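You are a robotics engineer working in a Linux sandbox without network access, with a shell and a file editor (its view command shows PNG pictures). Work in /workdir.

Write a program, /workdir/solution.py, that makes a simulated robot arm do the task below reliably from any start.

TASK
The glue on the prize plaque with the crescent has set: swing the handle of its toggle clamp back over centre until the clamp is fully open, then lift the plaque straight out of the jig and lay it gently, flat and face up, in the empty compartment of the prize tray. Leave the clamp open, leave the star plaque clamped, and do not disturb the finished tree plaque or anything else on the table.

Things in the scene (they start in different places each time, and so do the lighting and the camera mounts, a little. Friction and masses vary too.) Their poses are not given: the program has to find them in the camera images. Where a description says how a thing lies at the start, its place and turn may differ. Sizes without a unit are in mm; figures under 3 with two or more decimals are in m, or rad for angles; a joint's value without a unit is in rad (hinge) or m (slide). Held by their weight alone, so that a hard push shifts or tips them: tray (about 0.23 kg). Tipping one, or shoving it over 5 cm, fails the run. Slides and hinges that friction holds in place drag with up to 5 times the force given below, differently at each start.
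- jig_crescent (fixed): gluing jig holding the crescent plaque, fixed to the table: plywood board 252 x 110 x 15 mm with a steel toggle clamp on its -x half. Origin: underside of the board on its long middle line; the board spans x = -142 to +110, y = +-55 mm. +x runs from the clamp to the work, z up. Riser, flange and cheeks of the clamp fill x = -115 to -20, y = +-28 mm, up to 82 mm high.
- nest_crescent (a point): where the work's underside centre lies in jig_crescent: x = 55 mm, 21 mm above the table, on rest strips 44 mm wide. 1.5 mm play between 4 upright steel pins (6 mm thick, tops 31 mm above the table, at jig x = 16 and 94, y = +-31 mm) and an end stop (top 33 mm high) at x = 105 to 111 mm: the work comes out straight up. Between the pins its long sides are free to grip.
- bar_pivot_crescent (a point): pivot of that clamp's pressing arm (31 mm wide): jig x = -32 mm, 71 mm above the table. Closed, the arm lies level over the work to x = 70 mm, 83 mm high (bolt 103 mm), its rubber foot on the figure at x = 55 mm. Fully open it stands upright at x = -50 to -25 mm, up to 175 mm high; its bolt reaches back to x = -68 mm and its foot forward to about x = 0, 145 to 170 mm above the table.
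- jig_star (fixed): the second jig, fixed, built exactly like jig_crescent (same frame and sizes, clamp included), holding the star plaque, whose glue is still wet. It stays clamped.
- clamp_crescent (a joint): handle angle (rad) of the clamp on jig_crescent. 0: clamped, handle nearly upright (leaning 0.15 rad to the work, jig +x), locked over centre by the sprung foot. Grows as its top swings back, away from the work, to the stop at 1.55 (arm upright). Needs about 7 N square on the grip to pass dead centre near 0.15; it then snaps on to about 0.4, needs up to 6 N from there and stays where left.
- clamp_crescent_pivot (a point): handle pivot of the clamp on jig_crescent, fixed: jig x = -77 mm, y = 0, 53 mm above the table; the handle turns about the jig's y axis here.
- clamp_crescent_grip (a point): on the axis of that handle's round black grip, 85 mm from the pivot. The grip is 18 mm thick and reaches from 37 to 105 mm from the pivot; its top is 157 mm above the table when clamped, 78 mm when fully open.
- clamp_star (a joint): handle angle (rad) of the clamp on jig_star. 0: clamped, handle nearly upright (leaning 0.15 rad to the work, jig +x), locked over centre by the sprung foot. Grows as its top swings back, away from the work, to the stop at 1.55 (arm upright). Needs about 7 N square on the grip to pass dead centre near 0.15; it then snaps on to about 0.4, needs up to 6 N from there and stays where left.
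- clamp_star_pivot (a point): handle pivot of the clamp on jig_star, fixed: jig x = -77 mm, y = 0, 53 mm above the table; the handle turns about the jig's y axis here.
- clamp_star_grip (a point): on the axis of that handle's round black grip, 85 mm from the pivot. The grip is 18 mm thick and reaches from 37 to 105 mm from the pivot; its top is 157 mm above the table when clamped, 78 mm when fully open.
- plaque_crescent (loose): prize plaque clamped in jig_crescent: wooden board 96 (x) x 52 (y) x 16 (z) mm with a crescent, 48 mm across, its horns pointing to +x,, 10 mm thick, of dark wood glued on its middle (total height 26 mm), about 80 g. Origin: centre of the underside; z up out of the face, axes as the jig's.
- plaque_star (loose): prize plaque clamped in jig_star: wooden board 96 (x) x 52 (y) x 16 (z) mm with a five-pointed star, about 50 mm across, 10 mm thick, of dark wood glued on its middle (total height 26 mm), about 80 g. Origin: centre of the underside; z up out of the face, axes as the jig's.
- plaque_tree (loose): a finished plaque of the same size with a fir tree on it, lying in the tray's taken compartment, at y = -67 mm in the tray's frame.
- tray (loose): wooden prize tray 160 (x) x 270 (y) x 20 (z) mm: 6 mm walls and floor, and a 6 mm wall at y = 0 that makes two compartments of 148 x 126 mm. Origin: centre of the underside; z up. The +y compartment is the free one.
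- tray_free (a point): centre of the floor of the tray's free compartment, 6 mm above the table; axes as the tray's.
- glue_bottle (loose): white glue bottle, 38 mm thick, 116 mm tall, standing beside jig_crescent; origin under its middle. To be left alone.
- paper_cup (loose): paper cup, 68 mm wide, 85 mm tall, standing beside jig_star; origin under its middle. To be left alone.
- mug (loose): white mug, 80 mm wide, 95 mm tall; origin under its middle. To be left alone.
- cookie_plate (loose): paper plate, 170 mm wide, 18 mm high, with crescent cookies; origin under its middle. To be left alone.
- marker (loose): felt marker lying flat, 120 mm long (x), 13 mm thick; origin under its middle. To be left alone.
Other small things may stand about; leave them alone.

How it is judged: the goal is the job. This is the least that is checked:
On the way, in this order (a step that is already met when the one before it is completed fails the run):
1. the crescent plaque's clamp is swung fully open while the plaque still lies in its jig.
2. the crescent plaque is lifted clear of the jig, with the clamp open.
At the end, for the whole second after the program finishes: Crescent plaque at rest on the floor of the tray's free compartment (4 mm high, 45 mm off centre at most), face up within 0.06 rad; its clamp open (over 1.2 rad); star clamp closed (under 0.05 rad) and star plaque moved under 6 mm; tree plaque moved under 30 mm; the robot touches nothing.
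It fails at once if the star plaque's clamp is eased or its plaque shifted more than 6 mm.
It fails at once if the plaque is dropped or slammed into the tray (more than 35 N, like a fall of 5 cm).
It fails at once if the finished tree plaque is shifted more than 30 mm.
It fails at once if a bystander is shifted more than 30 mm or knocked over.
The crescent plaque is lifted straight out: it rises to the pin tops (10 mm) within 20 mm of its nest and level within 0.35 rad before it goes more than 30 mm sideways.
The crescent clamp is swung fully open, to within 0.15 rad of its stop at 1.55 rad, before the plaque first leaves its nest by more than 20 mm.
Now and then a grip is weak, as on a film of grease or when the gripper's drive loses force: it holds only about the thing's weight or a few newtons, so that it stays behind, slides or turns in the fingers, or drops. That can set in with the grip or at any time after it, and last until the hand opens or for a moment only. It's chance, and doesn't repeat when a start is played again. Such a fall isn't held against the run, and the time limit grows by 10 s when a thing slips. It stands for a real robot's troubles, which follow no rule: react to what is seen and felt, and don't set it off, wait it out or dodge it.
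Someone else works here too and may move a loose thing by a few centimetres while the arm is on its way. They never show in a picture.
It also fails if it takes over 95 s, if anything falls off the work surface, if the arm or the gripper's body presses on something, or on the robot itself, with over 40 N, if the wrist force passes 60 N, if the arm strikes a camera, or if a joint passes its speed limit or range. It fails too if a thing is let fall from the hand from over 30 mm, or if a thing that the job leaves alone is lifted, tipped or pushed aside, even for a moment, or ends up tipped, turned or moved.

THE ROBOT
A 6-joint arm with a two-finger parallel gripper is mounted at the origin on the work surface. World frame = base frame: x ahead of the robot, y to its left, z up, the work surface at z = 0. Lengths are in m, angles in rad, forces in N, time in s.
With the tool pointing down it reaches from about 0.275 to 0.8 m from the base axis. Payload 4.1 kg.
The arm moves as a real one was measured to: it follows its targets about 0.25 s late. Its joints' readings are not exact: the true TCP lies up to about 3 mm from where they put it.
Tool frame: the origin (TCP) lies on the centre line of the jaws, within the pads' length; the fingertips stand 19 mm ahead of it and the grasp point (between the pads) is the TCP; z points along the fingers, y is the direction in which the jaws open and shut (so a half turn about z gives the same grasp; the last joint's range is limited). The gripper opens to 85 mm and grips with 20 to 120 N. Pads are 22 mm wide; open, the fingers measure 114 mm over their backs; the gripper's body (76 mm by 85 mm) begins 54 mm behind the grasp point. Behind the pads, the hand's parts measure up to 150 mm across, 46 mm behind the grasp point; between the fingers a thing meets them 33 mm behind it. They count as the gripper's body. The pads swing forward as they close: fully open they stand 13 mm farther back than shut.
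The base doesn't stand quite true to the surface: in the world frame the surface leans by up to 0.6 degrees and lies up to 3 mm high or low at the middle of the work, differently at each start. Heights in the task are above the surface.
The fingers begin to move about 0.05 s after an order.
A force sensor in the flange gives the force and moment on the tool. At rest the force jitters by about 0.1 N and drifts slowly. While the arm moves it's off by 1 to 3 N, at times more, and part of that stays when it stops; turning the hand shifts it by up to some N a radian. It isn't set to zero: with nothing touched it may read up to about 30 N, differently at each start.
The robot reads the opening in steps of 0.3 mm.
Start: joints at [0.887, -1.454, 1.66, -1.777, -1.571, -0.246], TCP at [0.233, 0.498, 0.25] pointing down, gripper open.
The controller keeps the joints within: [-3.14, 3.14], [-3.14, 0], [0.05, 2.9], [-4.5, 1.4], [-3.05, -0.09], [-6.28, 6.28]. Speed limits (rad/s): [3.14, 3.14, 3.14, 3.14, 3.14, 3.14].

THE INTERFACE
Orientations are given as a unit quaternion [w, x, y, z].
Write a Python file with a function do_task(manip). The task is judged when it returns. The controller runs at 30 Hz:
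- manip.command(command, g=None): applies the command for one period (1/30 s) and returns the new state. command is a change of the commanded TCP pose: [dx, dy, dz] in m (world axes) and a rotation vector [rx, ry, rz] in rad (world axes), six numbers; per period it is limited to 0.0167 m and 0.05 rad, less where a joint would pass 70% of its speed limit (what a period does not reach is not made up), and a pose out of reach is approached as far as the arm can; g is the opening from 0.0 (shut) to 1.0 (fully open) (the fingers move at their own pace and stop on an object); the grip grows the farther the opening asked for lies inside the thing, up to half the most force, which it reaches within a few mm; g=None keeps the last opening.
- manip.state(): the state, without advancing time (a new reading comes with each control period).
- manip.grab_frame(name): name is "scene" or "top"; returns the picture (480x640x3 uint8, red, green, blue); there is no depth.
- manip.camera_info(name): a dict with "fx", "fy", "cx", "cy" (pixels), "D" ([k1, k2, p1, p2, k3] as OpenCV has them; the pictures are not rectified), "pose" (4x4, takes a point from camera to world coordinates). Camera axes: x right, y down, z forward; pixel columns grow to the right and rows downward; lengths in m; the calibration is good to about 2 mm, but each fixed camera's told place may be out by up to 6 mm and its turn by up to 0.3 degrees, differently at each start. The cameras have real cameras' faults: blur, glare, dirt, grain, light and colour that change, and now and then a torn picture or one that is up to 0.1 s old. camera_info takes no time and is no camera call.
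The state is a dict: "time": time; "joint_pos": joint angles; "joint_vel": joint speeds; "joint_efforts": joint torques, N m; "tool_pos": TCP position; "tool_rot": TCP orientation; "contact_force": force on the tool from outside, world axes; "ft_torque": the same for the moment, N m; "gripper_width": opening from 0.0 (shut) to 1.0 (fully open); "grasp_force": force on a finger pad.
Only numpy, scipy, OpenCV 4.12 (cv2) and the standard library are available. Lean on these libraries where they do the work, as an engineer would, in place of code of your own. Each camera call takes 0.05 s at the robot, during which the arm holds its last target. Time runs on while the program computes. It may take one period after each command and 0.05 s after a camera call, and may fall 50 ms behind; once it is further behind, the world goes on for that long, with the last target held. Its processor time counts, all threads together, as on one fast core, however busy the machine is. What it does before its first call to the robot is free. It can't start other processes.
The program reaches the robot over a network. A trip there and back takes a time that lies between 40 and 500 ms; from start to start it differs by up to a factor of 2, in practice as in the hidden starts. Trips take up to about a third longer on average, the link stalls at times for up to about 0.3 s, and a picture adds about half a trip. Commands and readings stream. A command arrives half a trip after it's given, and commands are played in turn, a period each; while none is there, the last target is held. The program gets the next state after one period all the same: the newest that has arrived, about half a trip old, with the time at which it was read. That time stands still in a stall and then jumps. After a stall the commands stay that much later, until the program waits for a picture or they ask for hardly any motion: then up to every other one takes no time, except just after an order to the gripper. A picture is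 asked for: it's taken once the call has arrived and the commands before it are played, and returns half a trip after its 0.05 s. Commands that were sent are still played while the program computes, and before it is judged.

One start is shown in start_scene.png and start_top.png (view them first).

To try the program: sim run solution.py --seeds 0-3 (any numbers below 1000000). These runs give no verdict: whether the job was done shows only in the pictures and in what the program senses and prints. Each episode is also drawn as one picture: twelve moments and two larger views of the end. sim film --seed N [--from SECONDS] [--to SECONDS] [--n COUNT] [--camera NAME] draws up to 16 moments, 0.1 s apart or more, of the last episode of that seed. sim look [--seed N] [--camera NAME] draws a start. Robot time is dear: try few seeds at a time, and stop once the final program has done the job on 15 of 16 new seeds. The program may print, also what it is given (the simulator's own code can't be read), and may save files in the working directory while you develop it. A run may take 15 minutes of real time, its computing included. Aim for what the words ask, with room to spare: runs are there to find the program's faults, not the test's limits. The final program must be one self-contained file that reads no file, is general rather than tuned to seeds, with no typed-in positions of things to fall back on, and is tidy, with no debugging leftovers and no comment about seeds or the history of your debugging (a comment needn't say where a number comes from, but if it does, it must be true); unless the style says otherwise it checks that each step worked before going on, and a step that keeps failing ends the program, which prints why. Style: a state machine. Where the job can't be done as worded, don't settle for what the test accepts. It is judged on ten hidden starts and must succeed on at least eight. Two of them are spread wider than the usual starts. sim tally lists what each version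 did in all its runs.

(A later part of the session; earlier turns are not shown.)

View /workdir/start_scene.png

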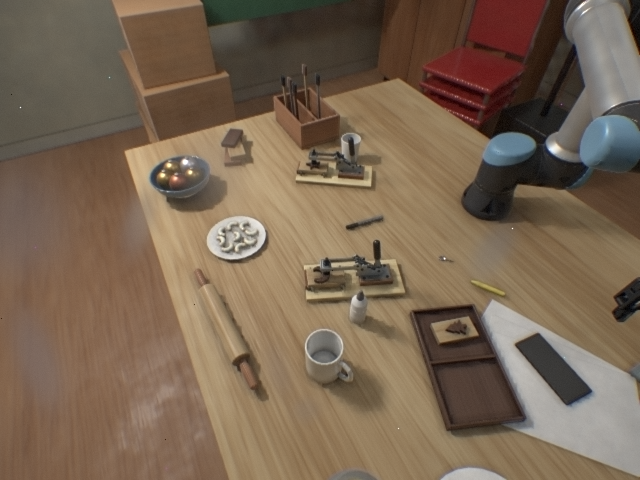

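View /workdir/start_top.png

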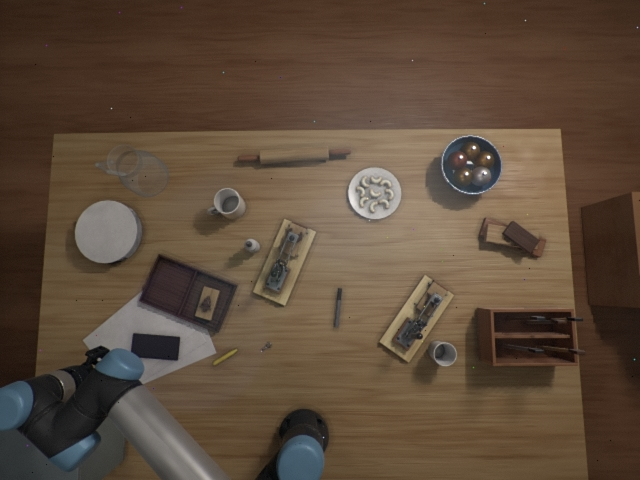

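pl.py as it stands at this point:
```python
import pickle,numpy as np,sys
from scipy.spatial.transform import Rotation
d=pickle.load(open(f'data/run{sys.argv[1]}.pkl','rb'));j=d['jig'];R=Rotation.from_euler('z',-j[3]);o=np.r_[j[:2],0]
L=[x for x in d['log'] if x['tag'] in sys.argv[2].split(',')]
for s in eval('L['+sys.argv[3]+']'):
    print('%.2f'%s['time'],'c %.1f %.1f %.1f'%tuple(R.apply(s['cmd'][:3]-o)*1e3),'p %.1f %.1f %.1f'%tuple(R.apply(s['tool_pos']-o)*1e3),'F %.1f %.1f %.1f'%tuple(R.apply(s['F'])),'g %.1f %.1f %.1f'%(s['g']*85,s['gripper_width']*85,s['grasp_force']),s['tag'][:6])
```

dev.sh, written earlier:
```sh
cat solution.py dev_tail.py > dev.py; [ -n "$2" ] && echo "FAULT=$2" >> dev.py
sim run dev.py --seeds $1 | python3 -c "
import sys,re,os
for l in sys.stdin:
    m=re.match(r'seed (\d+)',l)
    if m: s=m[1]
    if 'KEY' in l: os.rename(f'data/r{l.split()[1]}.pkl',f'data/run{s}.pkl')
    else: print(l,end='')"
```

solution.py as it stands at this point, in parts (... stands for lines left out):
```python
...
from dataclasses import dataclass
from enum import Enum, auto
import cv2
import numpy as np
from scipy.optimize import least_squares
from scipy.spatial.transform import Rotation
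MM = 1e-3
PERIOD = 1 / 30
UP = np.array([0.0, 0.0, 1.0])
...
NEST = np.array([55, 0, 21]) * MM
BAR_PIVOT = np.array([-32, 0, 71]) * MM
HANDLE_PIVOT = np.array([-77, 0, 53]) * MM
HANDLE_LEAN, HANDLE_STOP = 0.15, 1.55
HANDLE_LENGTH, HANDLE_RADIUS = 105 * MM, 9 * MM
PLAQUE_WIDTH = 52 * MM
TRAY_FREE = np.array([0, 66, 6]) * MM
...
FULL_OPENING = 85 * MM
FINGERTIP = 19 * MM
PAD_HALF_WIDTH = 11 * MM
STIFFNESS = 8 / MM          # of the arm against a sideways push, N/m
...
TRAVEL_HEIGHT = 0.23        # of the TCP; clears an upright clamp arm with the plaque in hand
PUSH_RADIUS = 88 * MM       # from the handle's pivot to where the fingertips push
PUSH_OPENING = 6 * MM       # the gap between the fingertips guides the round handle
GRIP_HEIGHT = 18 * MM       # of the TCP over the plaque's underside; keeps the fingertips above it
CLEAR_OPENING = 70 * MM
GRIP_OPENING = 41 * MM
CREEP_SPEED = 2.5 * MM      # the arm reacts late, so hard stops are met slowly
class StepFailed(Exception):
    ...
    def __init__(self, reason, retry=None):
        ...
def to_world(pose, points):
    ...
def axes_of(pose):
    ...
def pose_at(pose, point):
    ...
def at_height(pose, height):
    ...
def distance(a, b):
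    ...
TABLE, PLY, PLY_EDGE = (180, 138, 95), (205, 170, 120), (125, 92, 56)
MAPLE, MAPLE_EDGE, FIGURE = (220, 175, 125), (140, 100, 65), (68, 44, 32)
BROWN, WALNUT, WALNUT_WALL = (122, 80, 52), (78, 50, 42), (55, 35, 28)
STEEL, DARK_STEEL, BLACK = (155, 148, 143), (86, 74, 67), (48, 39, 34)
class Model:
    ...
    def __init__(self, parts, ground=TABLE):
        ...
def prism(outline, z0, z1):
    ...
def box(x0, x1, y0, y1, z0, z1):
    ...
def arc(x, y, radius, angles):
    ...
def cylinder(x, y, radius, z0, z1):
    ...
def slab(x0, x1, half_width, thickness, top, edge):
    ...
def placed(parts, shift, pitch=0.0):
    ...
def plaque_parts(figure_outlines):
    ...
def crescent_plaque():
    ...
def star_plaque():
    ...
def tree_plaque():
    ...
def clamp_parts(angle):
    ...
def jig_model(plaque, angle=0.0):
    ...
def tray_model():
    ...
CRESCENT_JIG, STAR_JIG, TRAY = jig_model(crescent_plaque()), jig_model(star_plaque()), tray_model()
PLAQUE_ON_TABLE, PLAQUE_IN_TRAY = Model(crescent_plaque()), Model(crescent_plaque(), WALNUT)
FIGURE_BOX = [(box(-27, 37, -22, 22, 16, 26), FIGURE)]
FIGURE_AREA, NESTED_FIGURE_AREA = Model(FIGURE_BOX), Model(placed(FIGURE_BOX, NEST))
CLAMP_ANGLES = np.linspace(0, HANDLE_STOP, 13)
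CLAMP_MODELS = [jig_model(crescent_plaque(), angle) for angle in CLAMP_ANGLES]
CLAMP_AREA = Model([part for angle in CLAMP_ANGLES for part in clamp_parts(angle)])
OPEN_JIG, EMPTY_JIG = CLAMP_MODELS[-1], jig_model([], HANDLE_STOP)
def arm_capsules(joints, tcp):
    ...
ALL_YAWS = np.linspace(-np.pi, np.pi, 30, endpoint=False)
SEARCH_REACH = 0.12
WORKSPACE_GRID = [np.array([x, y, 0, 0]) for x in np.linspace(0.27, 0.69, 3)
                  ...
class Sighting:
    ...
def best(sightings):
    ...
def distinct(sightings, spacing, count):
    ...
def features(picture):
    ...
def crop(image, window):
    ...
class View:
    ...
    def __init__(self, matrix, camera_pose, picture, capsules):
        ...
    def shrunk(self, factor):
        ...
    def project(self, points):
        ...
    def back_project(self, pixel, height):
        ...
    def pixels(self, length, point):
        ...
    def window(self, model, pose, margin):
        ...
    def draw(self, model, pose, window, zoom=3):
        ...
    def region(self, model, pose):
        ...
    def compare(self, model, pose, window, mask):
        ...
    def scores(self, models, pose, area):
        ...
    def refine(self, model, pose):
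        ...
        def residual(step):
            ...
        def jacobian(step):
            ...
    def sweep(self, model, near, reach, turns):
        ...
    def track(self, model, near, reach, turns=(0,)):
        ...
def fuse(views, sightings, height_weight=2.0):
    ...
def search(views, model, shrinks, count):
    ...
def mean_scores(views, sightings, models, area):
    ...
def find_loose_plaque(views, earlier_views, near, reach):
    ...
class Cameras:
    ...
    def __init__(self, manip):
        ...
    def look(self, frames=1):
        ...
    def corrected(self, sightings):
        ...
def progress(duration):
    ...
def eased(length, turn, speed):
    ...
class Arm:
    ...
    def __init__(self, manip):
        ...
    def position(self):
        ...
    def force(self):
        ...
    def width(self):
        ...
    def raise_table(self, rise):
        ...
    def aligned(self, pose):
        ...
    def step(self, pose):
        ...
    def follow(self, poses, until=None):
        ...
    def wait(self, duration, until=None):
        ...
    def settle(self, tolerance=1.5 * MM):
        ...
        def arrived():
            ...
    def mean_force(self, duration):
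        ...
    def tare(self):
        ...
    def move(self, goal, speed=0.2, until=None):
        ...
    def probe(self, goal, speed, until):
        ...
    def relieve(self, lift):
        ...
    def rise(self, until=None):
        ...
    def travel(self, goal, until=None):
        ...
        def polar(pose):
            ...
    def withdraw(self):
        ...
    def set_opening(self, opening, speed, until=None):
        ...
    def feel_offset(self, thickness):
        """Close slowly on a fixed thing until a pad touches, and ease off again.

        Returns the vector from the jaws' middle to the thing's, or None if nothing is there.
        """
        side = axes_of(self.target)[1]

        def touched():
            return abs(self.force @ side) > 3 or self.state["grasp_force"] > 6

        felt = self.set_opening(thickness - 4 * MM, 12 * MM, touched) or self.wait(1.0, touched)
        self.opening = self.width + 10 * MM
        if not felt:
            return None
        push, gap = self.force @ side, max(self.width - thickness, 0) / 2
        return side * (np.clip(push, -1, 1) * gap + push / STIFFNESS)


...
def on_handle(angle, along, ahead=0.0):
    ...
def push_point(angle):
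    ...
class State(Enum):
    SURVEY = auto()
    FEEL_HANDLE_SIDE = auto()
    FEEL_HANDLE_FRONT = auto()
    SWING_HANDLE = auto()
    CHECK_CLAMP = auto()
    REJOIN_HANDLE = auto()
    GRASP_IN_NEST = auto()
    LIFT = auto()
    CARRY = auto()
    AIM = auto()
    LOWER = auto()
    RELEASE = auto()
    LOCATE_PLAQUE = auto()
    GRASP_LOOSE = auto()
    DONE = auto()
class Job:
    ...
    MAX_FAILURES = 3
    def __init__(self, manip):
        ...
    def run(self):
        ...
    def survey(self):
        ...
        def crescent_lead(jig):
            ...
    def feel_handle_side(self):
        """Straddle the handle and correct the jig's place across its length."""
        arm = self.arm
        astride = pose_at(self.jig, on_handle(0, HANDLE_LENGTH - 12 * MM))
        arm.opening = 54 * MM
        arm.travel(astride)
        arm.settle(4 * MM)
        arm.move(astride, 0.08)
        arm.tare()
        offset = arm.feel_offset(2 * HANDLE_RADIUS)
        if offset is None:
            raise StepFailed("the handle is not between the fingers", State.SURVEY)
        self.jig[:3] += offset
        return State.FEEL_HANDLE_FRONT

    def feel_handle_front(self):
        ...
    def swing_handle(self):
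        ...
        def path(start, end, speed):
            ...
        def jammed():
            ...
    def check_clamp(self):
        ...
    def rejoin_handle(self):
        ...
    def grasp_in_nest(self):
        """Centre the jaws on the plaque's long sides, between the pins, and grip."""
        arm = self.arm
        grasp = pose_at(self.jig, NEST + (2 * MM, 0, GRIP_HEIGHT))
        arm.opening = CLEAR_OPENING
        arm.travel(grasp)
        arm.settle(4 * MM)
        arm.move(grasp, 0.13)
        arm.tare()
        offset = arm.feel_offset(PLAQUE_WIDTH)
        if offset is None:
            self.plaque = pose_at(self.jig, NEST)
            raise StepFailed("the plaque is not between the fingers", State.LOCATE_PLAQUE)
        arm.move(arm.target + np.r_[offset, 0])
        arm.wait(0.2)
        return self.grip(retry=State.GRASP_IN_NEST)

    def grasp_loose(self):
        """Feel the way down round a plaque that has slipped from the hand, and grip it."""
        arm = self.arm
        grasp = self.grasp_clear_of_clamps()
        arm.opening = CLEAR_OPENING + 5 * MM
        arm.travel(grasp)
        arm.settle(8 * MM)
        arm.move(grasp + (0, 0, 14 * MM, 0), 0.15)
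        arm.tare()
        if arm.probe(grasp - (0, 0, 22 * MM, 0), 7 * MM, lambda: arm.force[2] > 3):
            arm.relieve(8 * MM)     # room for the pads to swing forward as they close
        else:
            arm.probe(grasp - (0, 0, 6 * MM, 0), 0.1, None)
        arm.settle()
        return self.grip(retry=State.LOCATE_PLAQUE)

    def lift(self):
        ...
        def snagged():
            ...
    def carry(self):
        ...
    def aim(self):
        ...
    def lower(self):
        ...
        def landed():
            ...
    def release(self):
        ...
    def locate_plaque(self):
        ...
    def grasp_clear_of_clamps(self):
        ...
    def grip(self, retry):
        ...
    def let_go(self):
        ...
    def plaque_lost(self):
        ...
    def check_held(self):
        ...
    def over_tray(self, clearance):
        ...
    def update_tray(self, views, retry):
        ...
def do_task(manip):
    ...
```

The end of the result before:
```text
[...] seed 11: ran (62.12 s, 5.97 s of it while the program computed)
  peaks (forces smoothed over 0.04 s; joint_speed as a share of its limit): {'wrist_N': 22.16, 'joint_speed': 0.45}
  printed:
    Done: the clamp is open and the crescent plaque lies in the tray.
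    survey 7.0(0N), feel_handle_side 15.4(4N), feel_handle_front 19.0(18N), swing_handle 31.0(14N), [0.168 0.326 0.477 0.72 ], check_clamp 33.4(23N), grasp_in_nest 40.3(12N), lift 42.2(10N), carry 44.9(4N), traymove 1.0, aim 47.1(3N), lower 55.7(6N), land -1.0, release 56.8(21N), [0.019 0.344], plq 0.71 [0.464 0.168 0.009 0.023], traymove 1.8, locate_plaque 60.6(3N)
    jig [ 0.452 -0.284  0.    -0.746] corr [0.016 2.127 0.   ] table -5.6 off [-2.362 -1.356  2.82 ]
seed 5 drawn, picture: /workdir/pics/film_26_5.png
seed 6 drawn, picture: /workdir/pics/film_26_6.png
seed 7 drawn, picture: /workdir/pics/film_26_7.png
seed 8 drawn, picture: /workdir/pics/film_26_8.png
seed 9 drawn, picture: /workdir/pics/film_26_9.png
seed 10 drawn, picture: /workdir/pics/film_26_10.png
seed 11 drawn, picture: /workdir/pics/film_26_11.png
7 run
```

```bash
cd /workdir; python3 pl.py 10 feel_handle_side -6::2; python3 pl.py 10 feel_handle_front :100:3; echo;python3 pl.py 8 feel_handle_side -6::2; python3 pl.py 8 feel_handle_front :30:2; echo;  python3 pl.py 11 swing_handle -170::8; sim tally | tail -2
```

```text
13.45 c -62.9 2.3 145.0 p -62.9 2.3 145.0 F -0.1 -0.2 0.3 g 19.2 23.6 0.0 feel_h
13.53 c -62.9 2.3 145.0 p -62.9 2.3 145.0 F -0.2 0.1 0.4 g 18.4 22.9 0.0 feel_h
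13.59 c -62.9 2.3 145.0 p -62.9 2.3 145.0 F 0.0 -1.5 1.1 g 17.6 22.0 0.7 feel_h
13.65 c -62.9 2.3 145.0 p -62.9 2.1 144.9 F -0.7 -6.3 3.9 g 31.7 21.3 2.9 feel_h
13.75 c -57.7 2.0 146.7 p -62.9 1.7 145.0 F -1.5 -11.9 7.6 g 31.7 20.1 6.0 feel_h
13.85 c -45.9 1.3 150.6 p -62.9 1.4 145.0 F -1.6 -18.7 11.1 g 31.7 19.1 9.2 feel_h
13.96 c -33.2 0.5 154.8 p -62.9 1.0 145.0 F -2.5 -24.6 14.6 g 31.7 17.8 12.2 feel_h
14.06 c -25.1 0.0 157.5 p -62.8 2.1 145.2 F -0.5 -0.2 0.4 g 31.7 25.8 0.0 feel_h
14.15 c -24.5 0.0 157.7 p -61.2 2.2 145.6 F -0.5 -0.1 -0.4 g 31.7 31.5 0.0 feel_h
14.26 c -24.5 0.0 157.7 p -55.0 1.8 147.6 F -0.8 0.1 -0.5 g 31.7 31.5 0.0 feel_h
14.33 c -24.5 0.0 157.7 p -48.4 1.5 149.8 F -0.2 0.3 0.4 g 31.7 31.5 0.0 feel_h
14.47 c -24.5 0.0 157.7 p -36.0 0.9 153.9 F 1.2 -0.5 -0.3 g 31.7 31.5 0.0 feel_h
14.55 c -24.5 0.0 157.7 p -30.9 0.5 155.5 F -0.2 -0.7 -0.1 g 31.7 31.5 0.0 feel_h
14.63 c -24.5 0.0 157.7 p -27.9 0.3 156.5 F -0.2 0.5 -0.6 g 31.7 31.5 0.0 feel_h
14.72 c -24.5 0.0 157.7 p -26.2 0.1 157.1 F -0.2 0.0 0.3 g 6.0 31.5 0.0 feel_h
14.84 c -24.5 0.0 157.7 p -25.2 0.1 157.4 F -0.1 0.3 -0.5 g 6.0 31.5 0.0 feel_h
14.97 c -24.5 0.0 157.7 p -24.7 0.0 157.6 F -0.3 0.2 -0.3 g 6.0 17.2 0.0 feel_h
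15.06 c -24.5 0.0 157.7 p -24.6 0.0 157.6 F -0.2 0.2 -0.4 g 6.0 6.4 0.0 feel_h
15.16 c -24.5 0.0 157.7 p -24.5 0.0 157.7 F -0.1 0.3 -0.6 g 6.0 6.1 0.0 feel_h
15.25 c -24.5 0.0 157.7 p -24.5 0.0 157.7 F -0.3 0.3 -0.5 g 6.0 6.1 0.0 feel_h
15.36 c -25.0 0.0 157.7 p -24.5 -0.0 157.7 F 0.0 -0.2 0.2 g 6.0 6.1 0.0 feel_h
15.46 c -26.5 -0.0 157.7 p -24.5 -0.0 157.7 F 0.1 -0.1 0.3 g 6.0 6.1 0.0 feel_h
15.55 c -28.0 0.0 157.7 p -24.7 0.0 157.7 F 0.2 -0.1 0.1 g 6.0 6.1 0.0 feel_h
15.64 c -29.5 -0.0 157.7 p -25.2 -0.0 157.7 F 0.0 -0.3 0.4 g 6.0 6.1 0.0 feel_h
15.75 c -31.0 0.0 157.7 p -26.3 -0.0 157.7 F 0.6 -0.6 0.8 g 6.0 6.1 0.0 feel_h
15.83 c -32.5 0.0 157.7 p -27.3 -0.0 157.7 F 1.2 -0.1 0.2 g 6.0 6.1 0.0 feel_h
15.96 c -34.0 0.0 157.7 p -29.1 0.0 157.7 F 0.6 -0.7 0.7 g 6.0 6.1 0.0 feel_h
16.06 c -35.5 -0.0 157.7 p -30.5 0.0 157.7 F 0.4 -0.3 1.0 g 6.0 6.1 0.0 feel_h
16.15 c -37.0 0.0 157.7 p -31.8 -0.0 157.7 F 0.8 -0.5 0.7 g 6.0 6.1 0.0 feel_h
16.26 c -38.5 -0.0 157.7 p -33.4 0.0 157.7 F 0.8 -0.4 0.4 g 6.0 6.1 0.0 feel_h
16.36 c -40.0 0.0 157.7 p -34.9 0.0 157.7 F 0.6 -0.4 0.5 g 6.0 6.1 0.0 feel_h
16.43 c -41.5 -0.0 157.7 p -36.0 0.0 157.7 F 0.9 0.2 0.8 g 6.0 6.1 0.0 feel_h
16.56 c -43.0 -0.0 157.7 p -37.9 -0.0 157.7 F 0.2 -0.4 0.9 g 6.0 6.1 0.0 feel_h
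16.66 c -44.5 0.0 157.7 p -39.4 -0.0 157.7 F 0.7 -0.7 0.7 g 6.0 6.1 0.0 feel_h
16.75 c -46.0 -0.0 157.7 p -40.8 0.0 157.7 F 0.6 -0.4 1.1 g 6.0 6.1 0.0 feel_h
16.84 c -47.5 -0.0 157.7 p -42.1 0.0 157.7 F 1.1 -0.7 1.1 g 6.0 6.1 0.4 feel_h

15.43 c -60.6 -1.5 145.0 p -60.6 -1.4 145.0 F 0.0 -0.2 -0.3 g 18.4 21.7 0.0 feel_h
15.48 c -60.6 -1.5 145.0 p -60.6 -1.4 144.9 F 0.0 0.1 -0.7 g 17.6 21.0 0.0 feel_h
15.55 c -60.6 -1.5 145.0 p -60.6 -1.4 144.9 F 0.3 2.4 1.0 g 16.8 20.1 1.0 feel_h
15.62 c -60.6 -1.5 145.0 p -60.6 -1.2 144.9 F -0.3 6.8 5.1 g 29.7 19.4 3.3 feel_h
15.68 c -58.2 -1.4 145.8 p -60.6 -1.0 144.9 F -0.8 11.5 8.0 g 29.7 18.8 5.6 feel_h
15.75 c -52.0 -1.1 147.8 p -60.6 -0.8 144.9 F -1.3 15.5 12.0 g 29.7 17.8 7.9 feel_h
15.78 c -43.6 -0.8 150.6 p -60.6 -0.7 144.9 F -1.4 17.0 13.4 g 29.7 17.5 10.6 feel_h
15.84 c -34.9 -0.5 153.5 p -60.6 -0.7 144.9 F -1.8 17.1 14.3 g 29.7 16.9 26.2 feel_h
15.95 c -27.4 -0.2 155.9 p -60.3 -1.4 145.1 F -0.1 -0.1 -0.7 g 29.7 28.7 0.0 feel_h
16.01 c -22.8 -0.0 157.5 p -59.1 -1.4 145.5 F -0.7 -0.4 -1.6 g 29.7 29.6 0.0 feel_h
16.08 c -22.2 0.0 157.7 p -55.6 -1.3 146.6 F -1.1 -0.8 -1.8 g 29.7 29.6 0.0 feel_h
16.14 c -22.2 0.0 157.7 p -51.3 -1.2 148.0 F -1.2 0.7 -1.2 g 29.7 29.6 0.0 feel_h
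16.20 c -22.2 0.0 157.7 p -46.0 -1.0 149.8 F -0.4 -0.0 -1.5 g 29.7 29.6 0.0 feel_h
16.27 c -22.2 0.0 157.7 p -38.8 -0.8 152.2 F 0.2 0.2 -1.0 g 29.7 29.6 0.0 feel_h
16.34 c -22.2 0.0 157.7 p -33.2 -0.6 154.1 F 0.5 0.5 -0.7 g 29.7 29.6 0.0 feel_h
16.43 c -22.2 0.0 157.7 p -28.3 -0.4 155.7 F -0.5 0.4 -1.5 g 29.7 29.6 0.0 feel_h
16.48 c -22.2 0.0 157.7 p -26.2 -0.3 156.4 F 0.0 1.0 -0.9 g 29.7 29.6 0.0 feel_h
16.55 c -22.2 0.0 157.7 p -24.6 -0.2 156.9 F -0.0 0.1 -0.8 g 29.7 29.6 0.0 feel_h

25.37 c -149.1 -0.0 102.4 p -148.6 0.2 103.6 F -0.6 1.5 4.7 g 6.0 6.1 2.3 swing_
25.66 c -149.3 0.0 101.8 p -148.8 0.2 103.0 F -0.6 2.1 5.6 g 6.0 6.1 2.3 swing_
25.93 c -149.5 -0.0 101.1 p -149.1 0.2 102.3 F -0.9 2.3 5.6 g 6.0 6.1 2.2 swing_
26.20 c -149.7 0.0 100.5 p -149.3 0.2 101.7 F -1.5 1.8 5.7 g 6.0 6.1 2.2 swing_
26.47 c -150.0 -0.0 99.9 p -149.6 0.2 101.0 F -1.9 1.8 5.4 g 6.0 6.1 2.2 swing_
26.73 c -150.2 0.0 99.2 p -149.8 0.2 100.4 F -1.8 2.2 5.1 g 6.0 6.1 2.1 swing_
26.98 c -150.4 0.0 98.6 p -150.0 0.2 99.8 F -2.0 2.2 4.7 g 6.0 6.1 2.1 swing_
27.21 c -150.6 0.0 98.0 p -150.2 0.2 99.2 F -2.2 2.2 4.9 g 6.0 6.1 2.1 swing_
27.53 c -150.8 0.0 97.3 p -150.5 0.2 98.4 F -2.3 2.7 4.6 g 6.0 6.1 2.0 swing_
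27.80 c -150.9 0.0 96.7 p -150.7 0.2 97.8 F -2.4 2.0 4.8 g 6.0 6.1 2.0 swing_
28.03 c -151.1 0.0 96.0 p -150.9 0.2 97.2 F -2.3 2.0 4.8 g 6.0 6.1 1.9 swing_
28.32 c -151.3 0.0 95.4 p -151.1 0.2 96.5 F -2.9 1.9 5.3 g 6.0 6.1 1.9 swing_
28.58 c -151.5 0.0 94.7 p -151.2 0.2 95.9 F -3.1 2.3 4.6 g 6.0 6.1 1.8 swing_
28.87 c -151.7 0.0 94.1 p -151.4 0.2 95.2 F -2.1 2.0 4.4 g 6.0 6.1 1.7 swing_
29.12 c -151.8 0.0 93.4 p -151.6 0.2 94.6 F -2.4 1.8 4.0 g 6.0 6.1 1.7 swing_
29.40 c -152.0 0.0 92.8 p -151.8 0.2 93.9 F -2.5 1.5 3.9 g 6.0 6.1 1.6 swing_
29.65 c -152.1 0.0 92.1 p -151.9 0.2 93.3 F -2.0 1.5 4.1 g 6.0 6.1 1.5 swing_
29.91 c -152.3 0.0 91.5 p -152.1 0.1 92.7 F -1.9 1.8 3.6 g 6.0 6.1 1.4 swing_
30.16 c -152.4 -0.0 90.8 p -152.2 0.1 92.1 F -1.8 1.4 3.2 g 6.0 6.1 1.4 swing_
30.47 c -152.6 0.0 90.2 p -152.4 0.1 91.3 F -1.7 1.6 3.6 g 6.0 6.1 1.2 swing_
30.71 c -152.7 0.0 89.5 p -152.5 0.1 90.8 F -2.2 2.5 5.2 g 6.0 6.1 2.2 swing_
31.00 c -152.8 0.0 88.9 p -152.5 0.2 90.3 F -4.7 2.7 12.5 g 6.0 6.1 5.4 swing_
version 6, dev.py: 7 runs, on seeds 5-11; peak wrist force 33 N, highest fall 0 mm, largest shift of a thing to be left alone 0 mm
The program as it stands hasn't run.
```

```bash
cd /workdir; python3 - <<'E'
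s=open('solution.py').read()
def rep(a,b):
    global s
    assert s.count(a)==1,(s.count(a),a); s=s.replace(a,b)
rep('thickness - 4 * MM, 12 * MM','thickness - 5 * MM, 8 * MM')
rep('arm.opening = 54 * MM','arm.opening = 50 * MM')
rep('''        arm.opening = CLEAR_OPENING
        arm.travel''','''        arm.opening = PLAQUE_WIDTH + 12 * MM
        arm.travel''')
open('solution.py','w').write(s)
E
bash dev.sh 12 "('lift',0,52)"; bash dev.sh 13 "('lift',42,6)"; bash dev.sh 14-16 "('carry',32,6)"
```

```text
seed 12: ran (71.5 s, 5.62 s of it while the program computed)
  peaks (forces smoothed over 0.04 s; joint_speed as a share of its limit): {'wrist_N': 35.58, 'joint_speed': 0.4}
  printed:
    CARRY: the plaque slipped from the hand; going on with LOCATE_PLAQUE.
    Done: the clamp is open and the crescent plaque lies in the tray.
    survey 6.2(0N), feel_handle_side 14.2(5N), feel_handle_front 17.5(15N), swing_handle 30.2(26N), [0.178 0.212 0.325 0.625], check_clamp 33.2(36N), grasp_in_nest 40.4(12N), lift 42.3(5N), carry 42.5(3N), [0.778 0.163], locate_plaque 44.5(3N), grasp_in_nest 51.5(7N), lift 53.4(6N), carry 56.6(4N), traymove 4.0, aim 58.5(3N), lower 65.3(6N), land 4.8, release 66.3(8N), [-0.138 -0.018], plq 0.64 [ 0.565 -0.289  0.006  0.119], traymove 3.6, locate_plaque 70.1(3N)
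    jig [ 0.487  0.394  0.    -0.518] corr [-2.281 -2.795  0.   ] table -5.9 off [ 3.07  -1.841  0.246]
seed 12 drawn, picture: /workdir/pics/film_27_12.png
1 run
seed 13: ran (76.78 s, 6.3 s of it while the program computed)
  peaks (forces smoothed over 0.04 s; joint_speed as a share of its limit): {'wrist_N': 57.48, 'joint_speed': 0.49}
  printed:
    CARRY: the plaque slipped from the hand; going on with LOCATE_PLAQUE.
    LOCATE_PLAQUE: the plaque lies outside the free compartment; going on with GRASP_LOOSE.
    Done: the clamp is open and the crescent plaque lies in the tray.
    survey 6.3(0N), feel_handle_side 14.8(7N), feel_handle_front 18.2(17N), swing_handle 29.3(27N), [0.171 0.291 0.426 0.612], check_clamp 32.1(34N), grasp_in_nest 39.3(7N), lift 41.2(7N), carry 41.4(2N), [0.547 0.14 ], plq 0.63 [ 0.659  0.235  0.026 -0.562], traymove 0.4, locate_plaque 44.3(3N), grasp_loose 55.2(61N), lift 57.1(55N), carry 59.7(6N), traymove 4.3, aim 61.5(4N), lower 70.7(6N), land -2.2, release 71.6(10N), [-0.122 -0.009], plq 0.75 [ 0.567 -0.221  0.005  0.679], traymove 4.3, locate_plaque 75.3(3N)
    jig [ 0.612  0.248  0.    -0.381] corr [-0.806 -2.055  0.   ] table -2.1 off [ 3.572 -1.131 -1.328]
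seed 13 drawn, picture: /workdir/pics/film_28_13.png
1 run
seed 14: ran (49.19 s, 6.88 s of it while the program computed)
  peaks (forces smoothed over 0.04 s; joint_speed as a share of its limit): {'wrist_N': 34.27, 'joint_speed': 0.33}
  printed:
    CARRY: the plaque slipped from the hand; going on with LOCATE_PLAQUE.
    LOCATE_PLAQUE: the plaque is not seen lying face up; going on with LOCATE_PLAQUE.
    LOCATE_PLAQUE: the plaque is not seen lying face up; going on with LOCATE_PLAQUE.
    Giving up in LOCATE_PLAQUE: the plaque is not seen lying face up.
    survey 6.9(0N), feel_handle_side 14.7(4N), feel_handle_front 18.2(12N), swing_handle 29.6(23N), [0.24  0.412 0.533 0.663], check_clamp 32.3(35N), grasp_in_nest 39.2(15N), lift 41.1(8N), carry 42.7(3N), [-0.106  0.036], plq 0.24 [ 0.672 -0.368 -0.013 -3.138], locate_plaque 45.4(4N), [-0.108  0.043], plq 0.22 [ 0.672 -0.368 -0.012  3.136], locate_plaque 46.6(1N), [-0.103  0.034], plq 0.23 [ 0.672 -0.368 -0.012 -3.132], locate_plaque 47.8(1N)
    jig [ 0.541 -0.1    0.     0.587] corr [-3.464 -5.55   0.   ] table -3.3 off [-51.718  94.87  206.096]
seed 15: stopped at 57.32 s: the force at the wrist passed 60 N (57.32 s, 6.09 s of it while the program computed)
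  peaks (forces smoothed over 0.04 s; joint_speed as a share of its limit): {'wrist_N': 61.25, 'joint_speed': 0.42}
  printed:
    CARRY: the plaque slipped from the hand; going on with LOCATE_PLAQUE.
    LOCATE_PLAQUE: the plaque lies outside the free compartment; going on with GRASP_LOOSE.
    survey 7.3(0N), feel_handle_side 16.0(5N), feel_handle_front 19.0(12N), swing_handle 32.1(28N), [0.213 0.293 0.46  0.658], check_clamp 35.1(37N), grasp_in_nest 42.5(8N), lift 44.4(6N), carry 46.1(3N), [0.152 0.537], plq 0.66 [ 0.556 -0.106 -0.025 -1.317], traymove 0.4, locate_plaque 49.0(5N)
    jig [ 0.578 -0.3    0.    -0.729] corr [ 5.364 -5.453  0.   ] table -7.3 off [-154.536  -36.699  -30.723]
    Exception ignored in: <_io.TextIOWrapper mode='rw' encoding='UTF-8'>
    Traceback (most recent call last):
    BrokenPipeError: [Errno 32] Broken pipe
seed 16: ran (49.9 s, 6.8 s of it while the program computed)
  peaks (forces smoothed over 0.04 s; joint_speed as a share of its limit): {'wrist_N': 28.52, 'joint_speed': 0.33}
  printed:
    CARRY: the plaque slipped from the hand; going on with LOCATE_PLAQUE.
    LOCATE_PLAQUE: the plaque is not seen lying face up; going on with LOCATE_PLAQUE.
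    LOCATE_PLAQUE: the plaque is not seen lying face up; going on with LOCATE_PLAQUE.
    Giving up in LOCATE_PLAQUE: the plaque is not seen lying face up.
    survey 6.8(0N), feel_handle_side 15.3(6N), feel_handle_front 18.6(7N), swing_handle 29.7(23N), [0.244 0.349 0.428 0.595], check_clamp 32.4(30N), grasp_in_nest 39.5(11N), lift 41.5(7N), carry 43.1(3N), [-0.131  0.011], plq 0.25 [0.583 0.025 0.01  2.749], locate_plaque 46.1(5N), [-0.13  -0.001], plq 0.24 [0.583 0.025 0.01  2.743], locate_plaque 47.3(2N), [-0.125  0.013], plq 0.25 [0.583 0.025 0.01  2.749], locate_plaque 48.5(2N)
    jig [ 0.514  0.352  0.    -0.235] corr [-0.119  0.842  0.   ] table -2.3 off [155.263 213.347 206.039]
seed 14 drawn, picture: /workdir/pics/film_31_14.png
seed 15 drawn, picture: /workdir/pics/film_31_15.png
seed 16 drawn, picture: /workdir/pics/film_31_16.png
3 run
```

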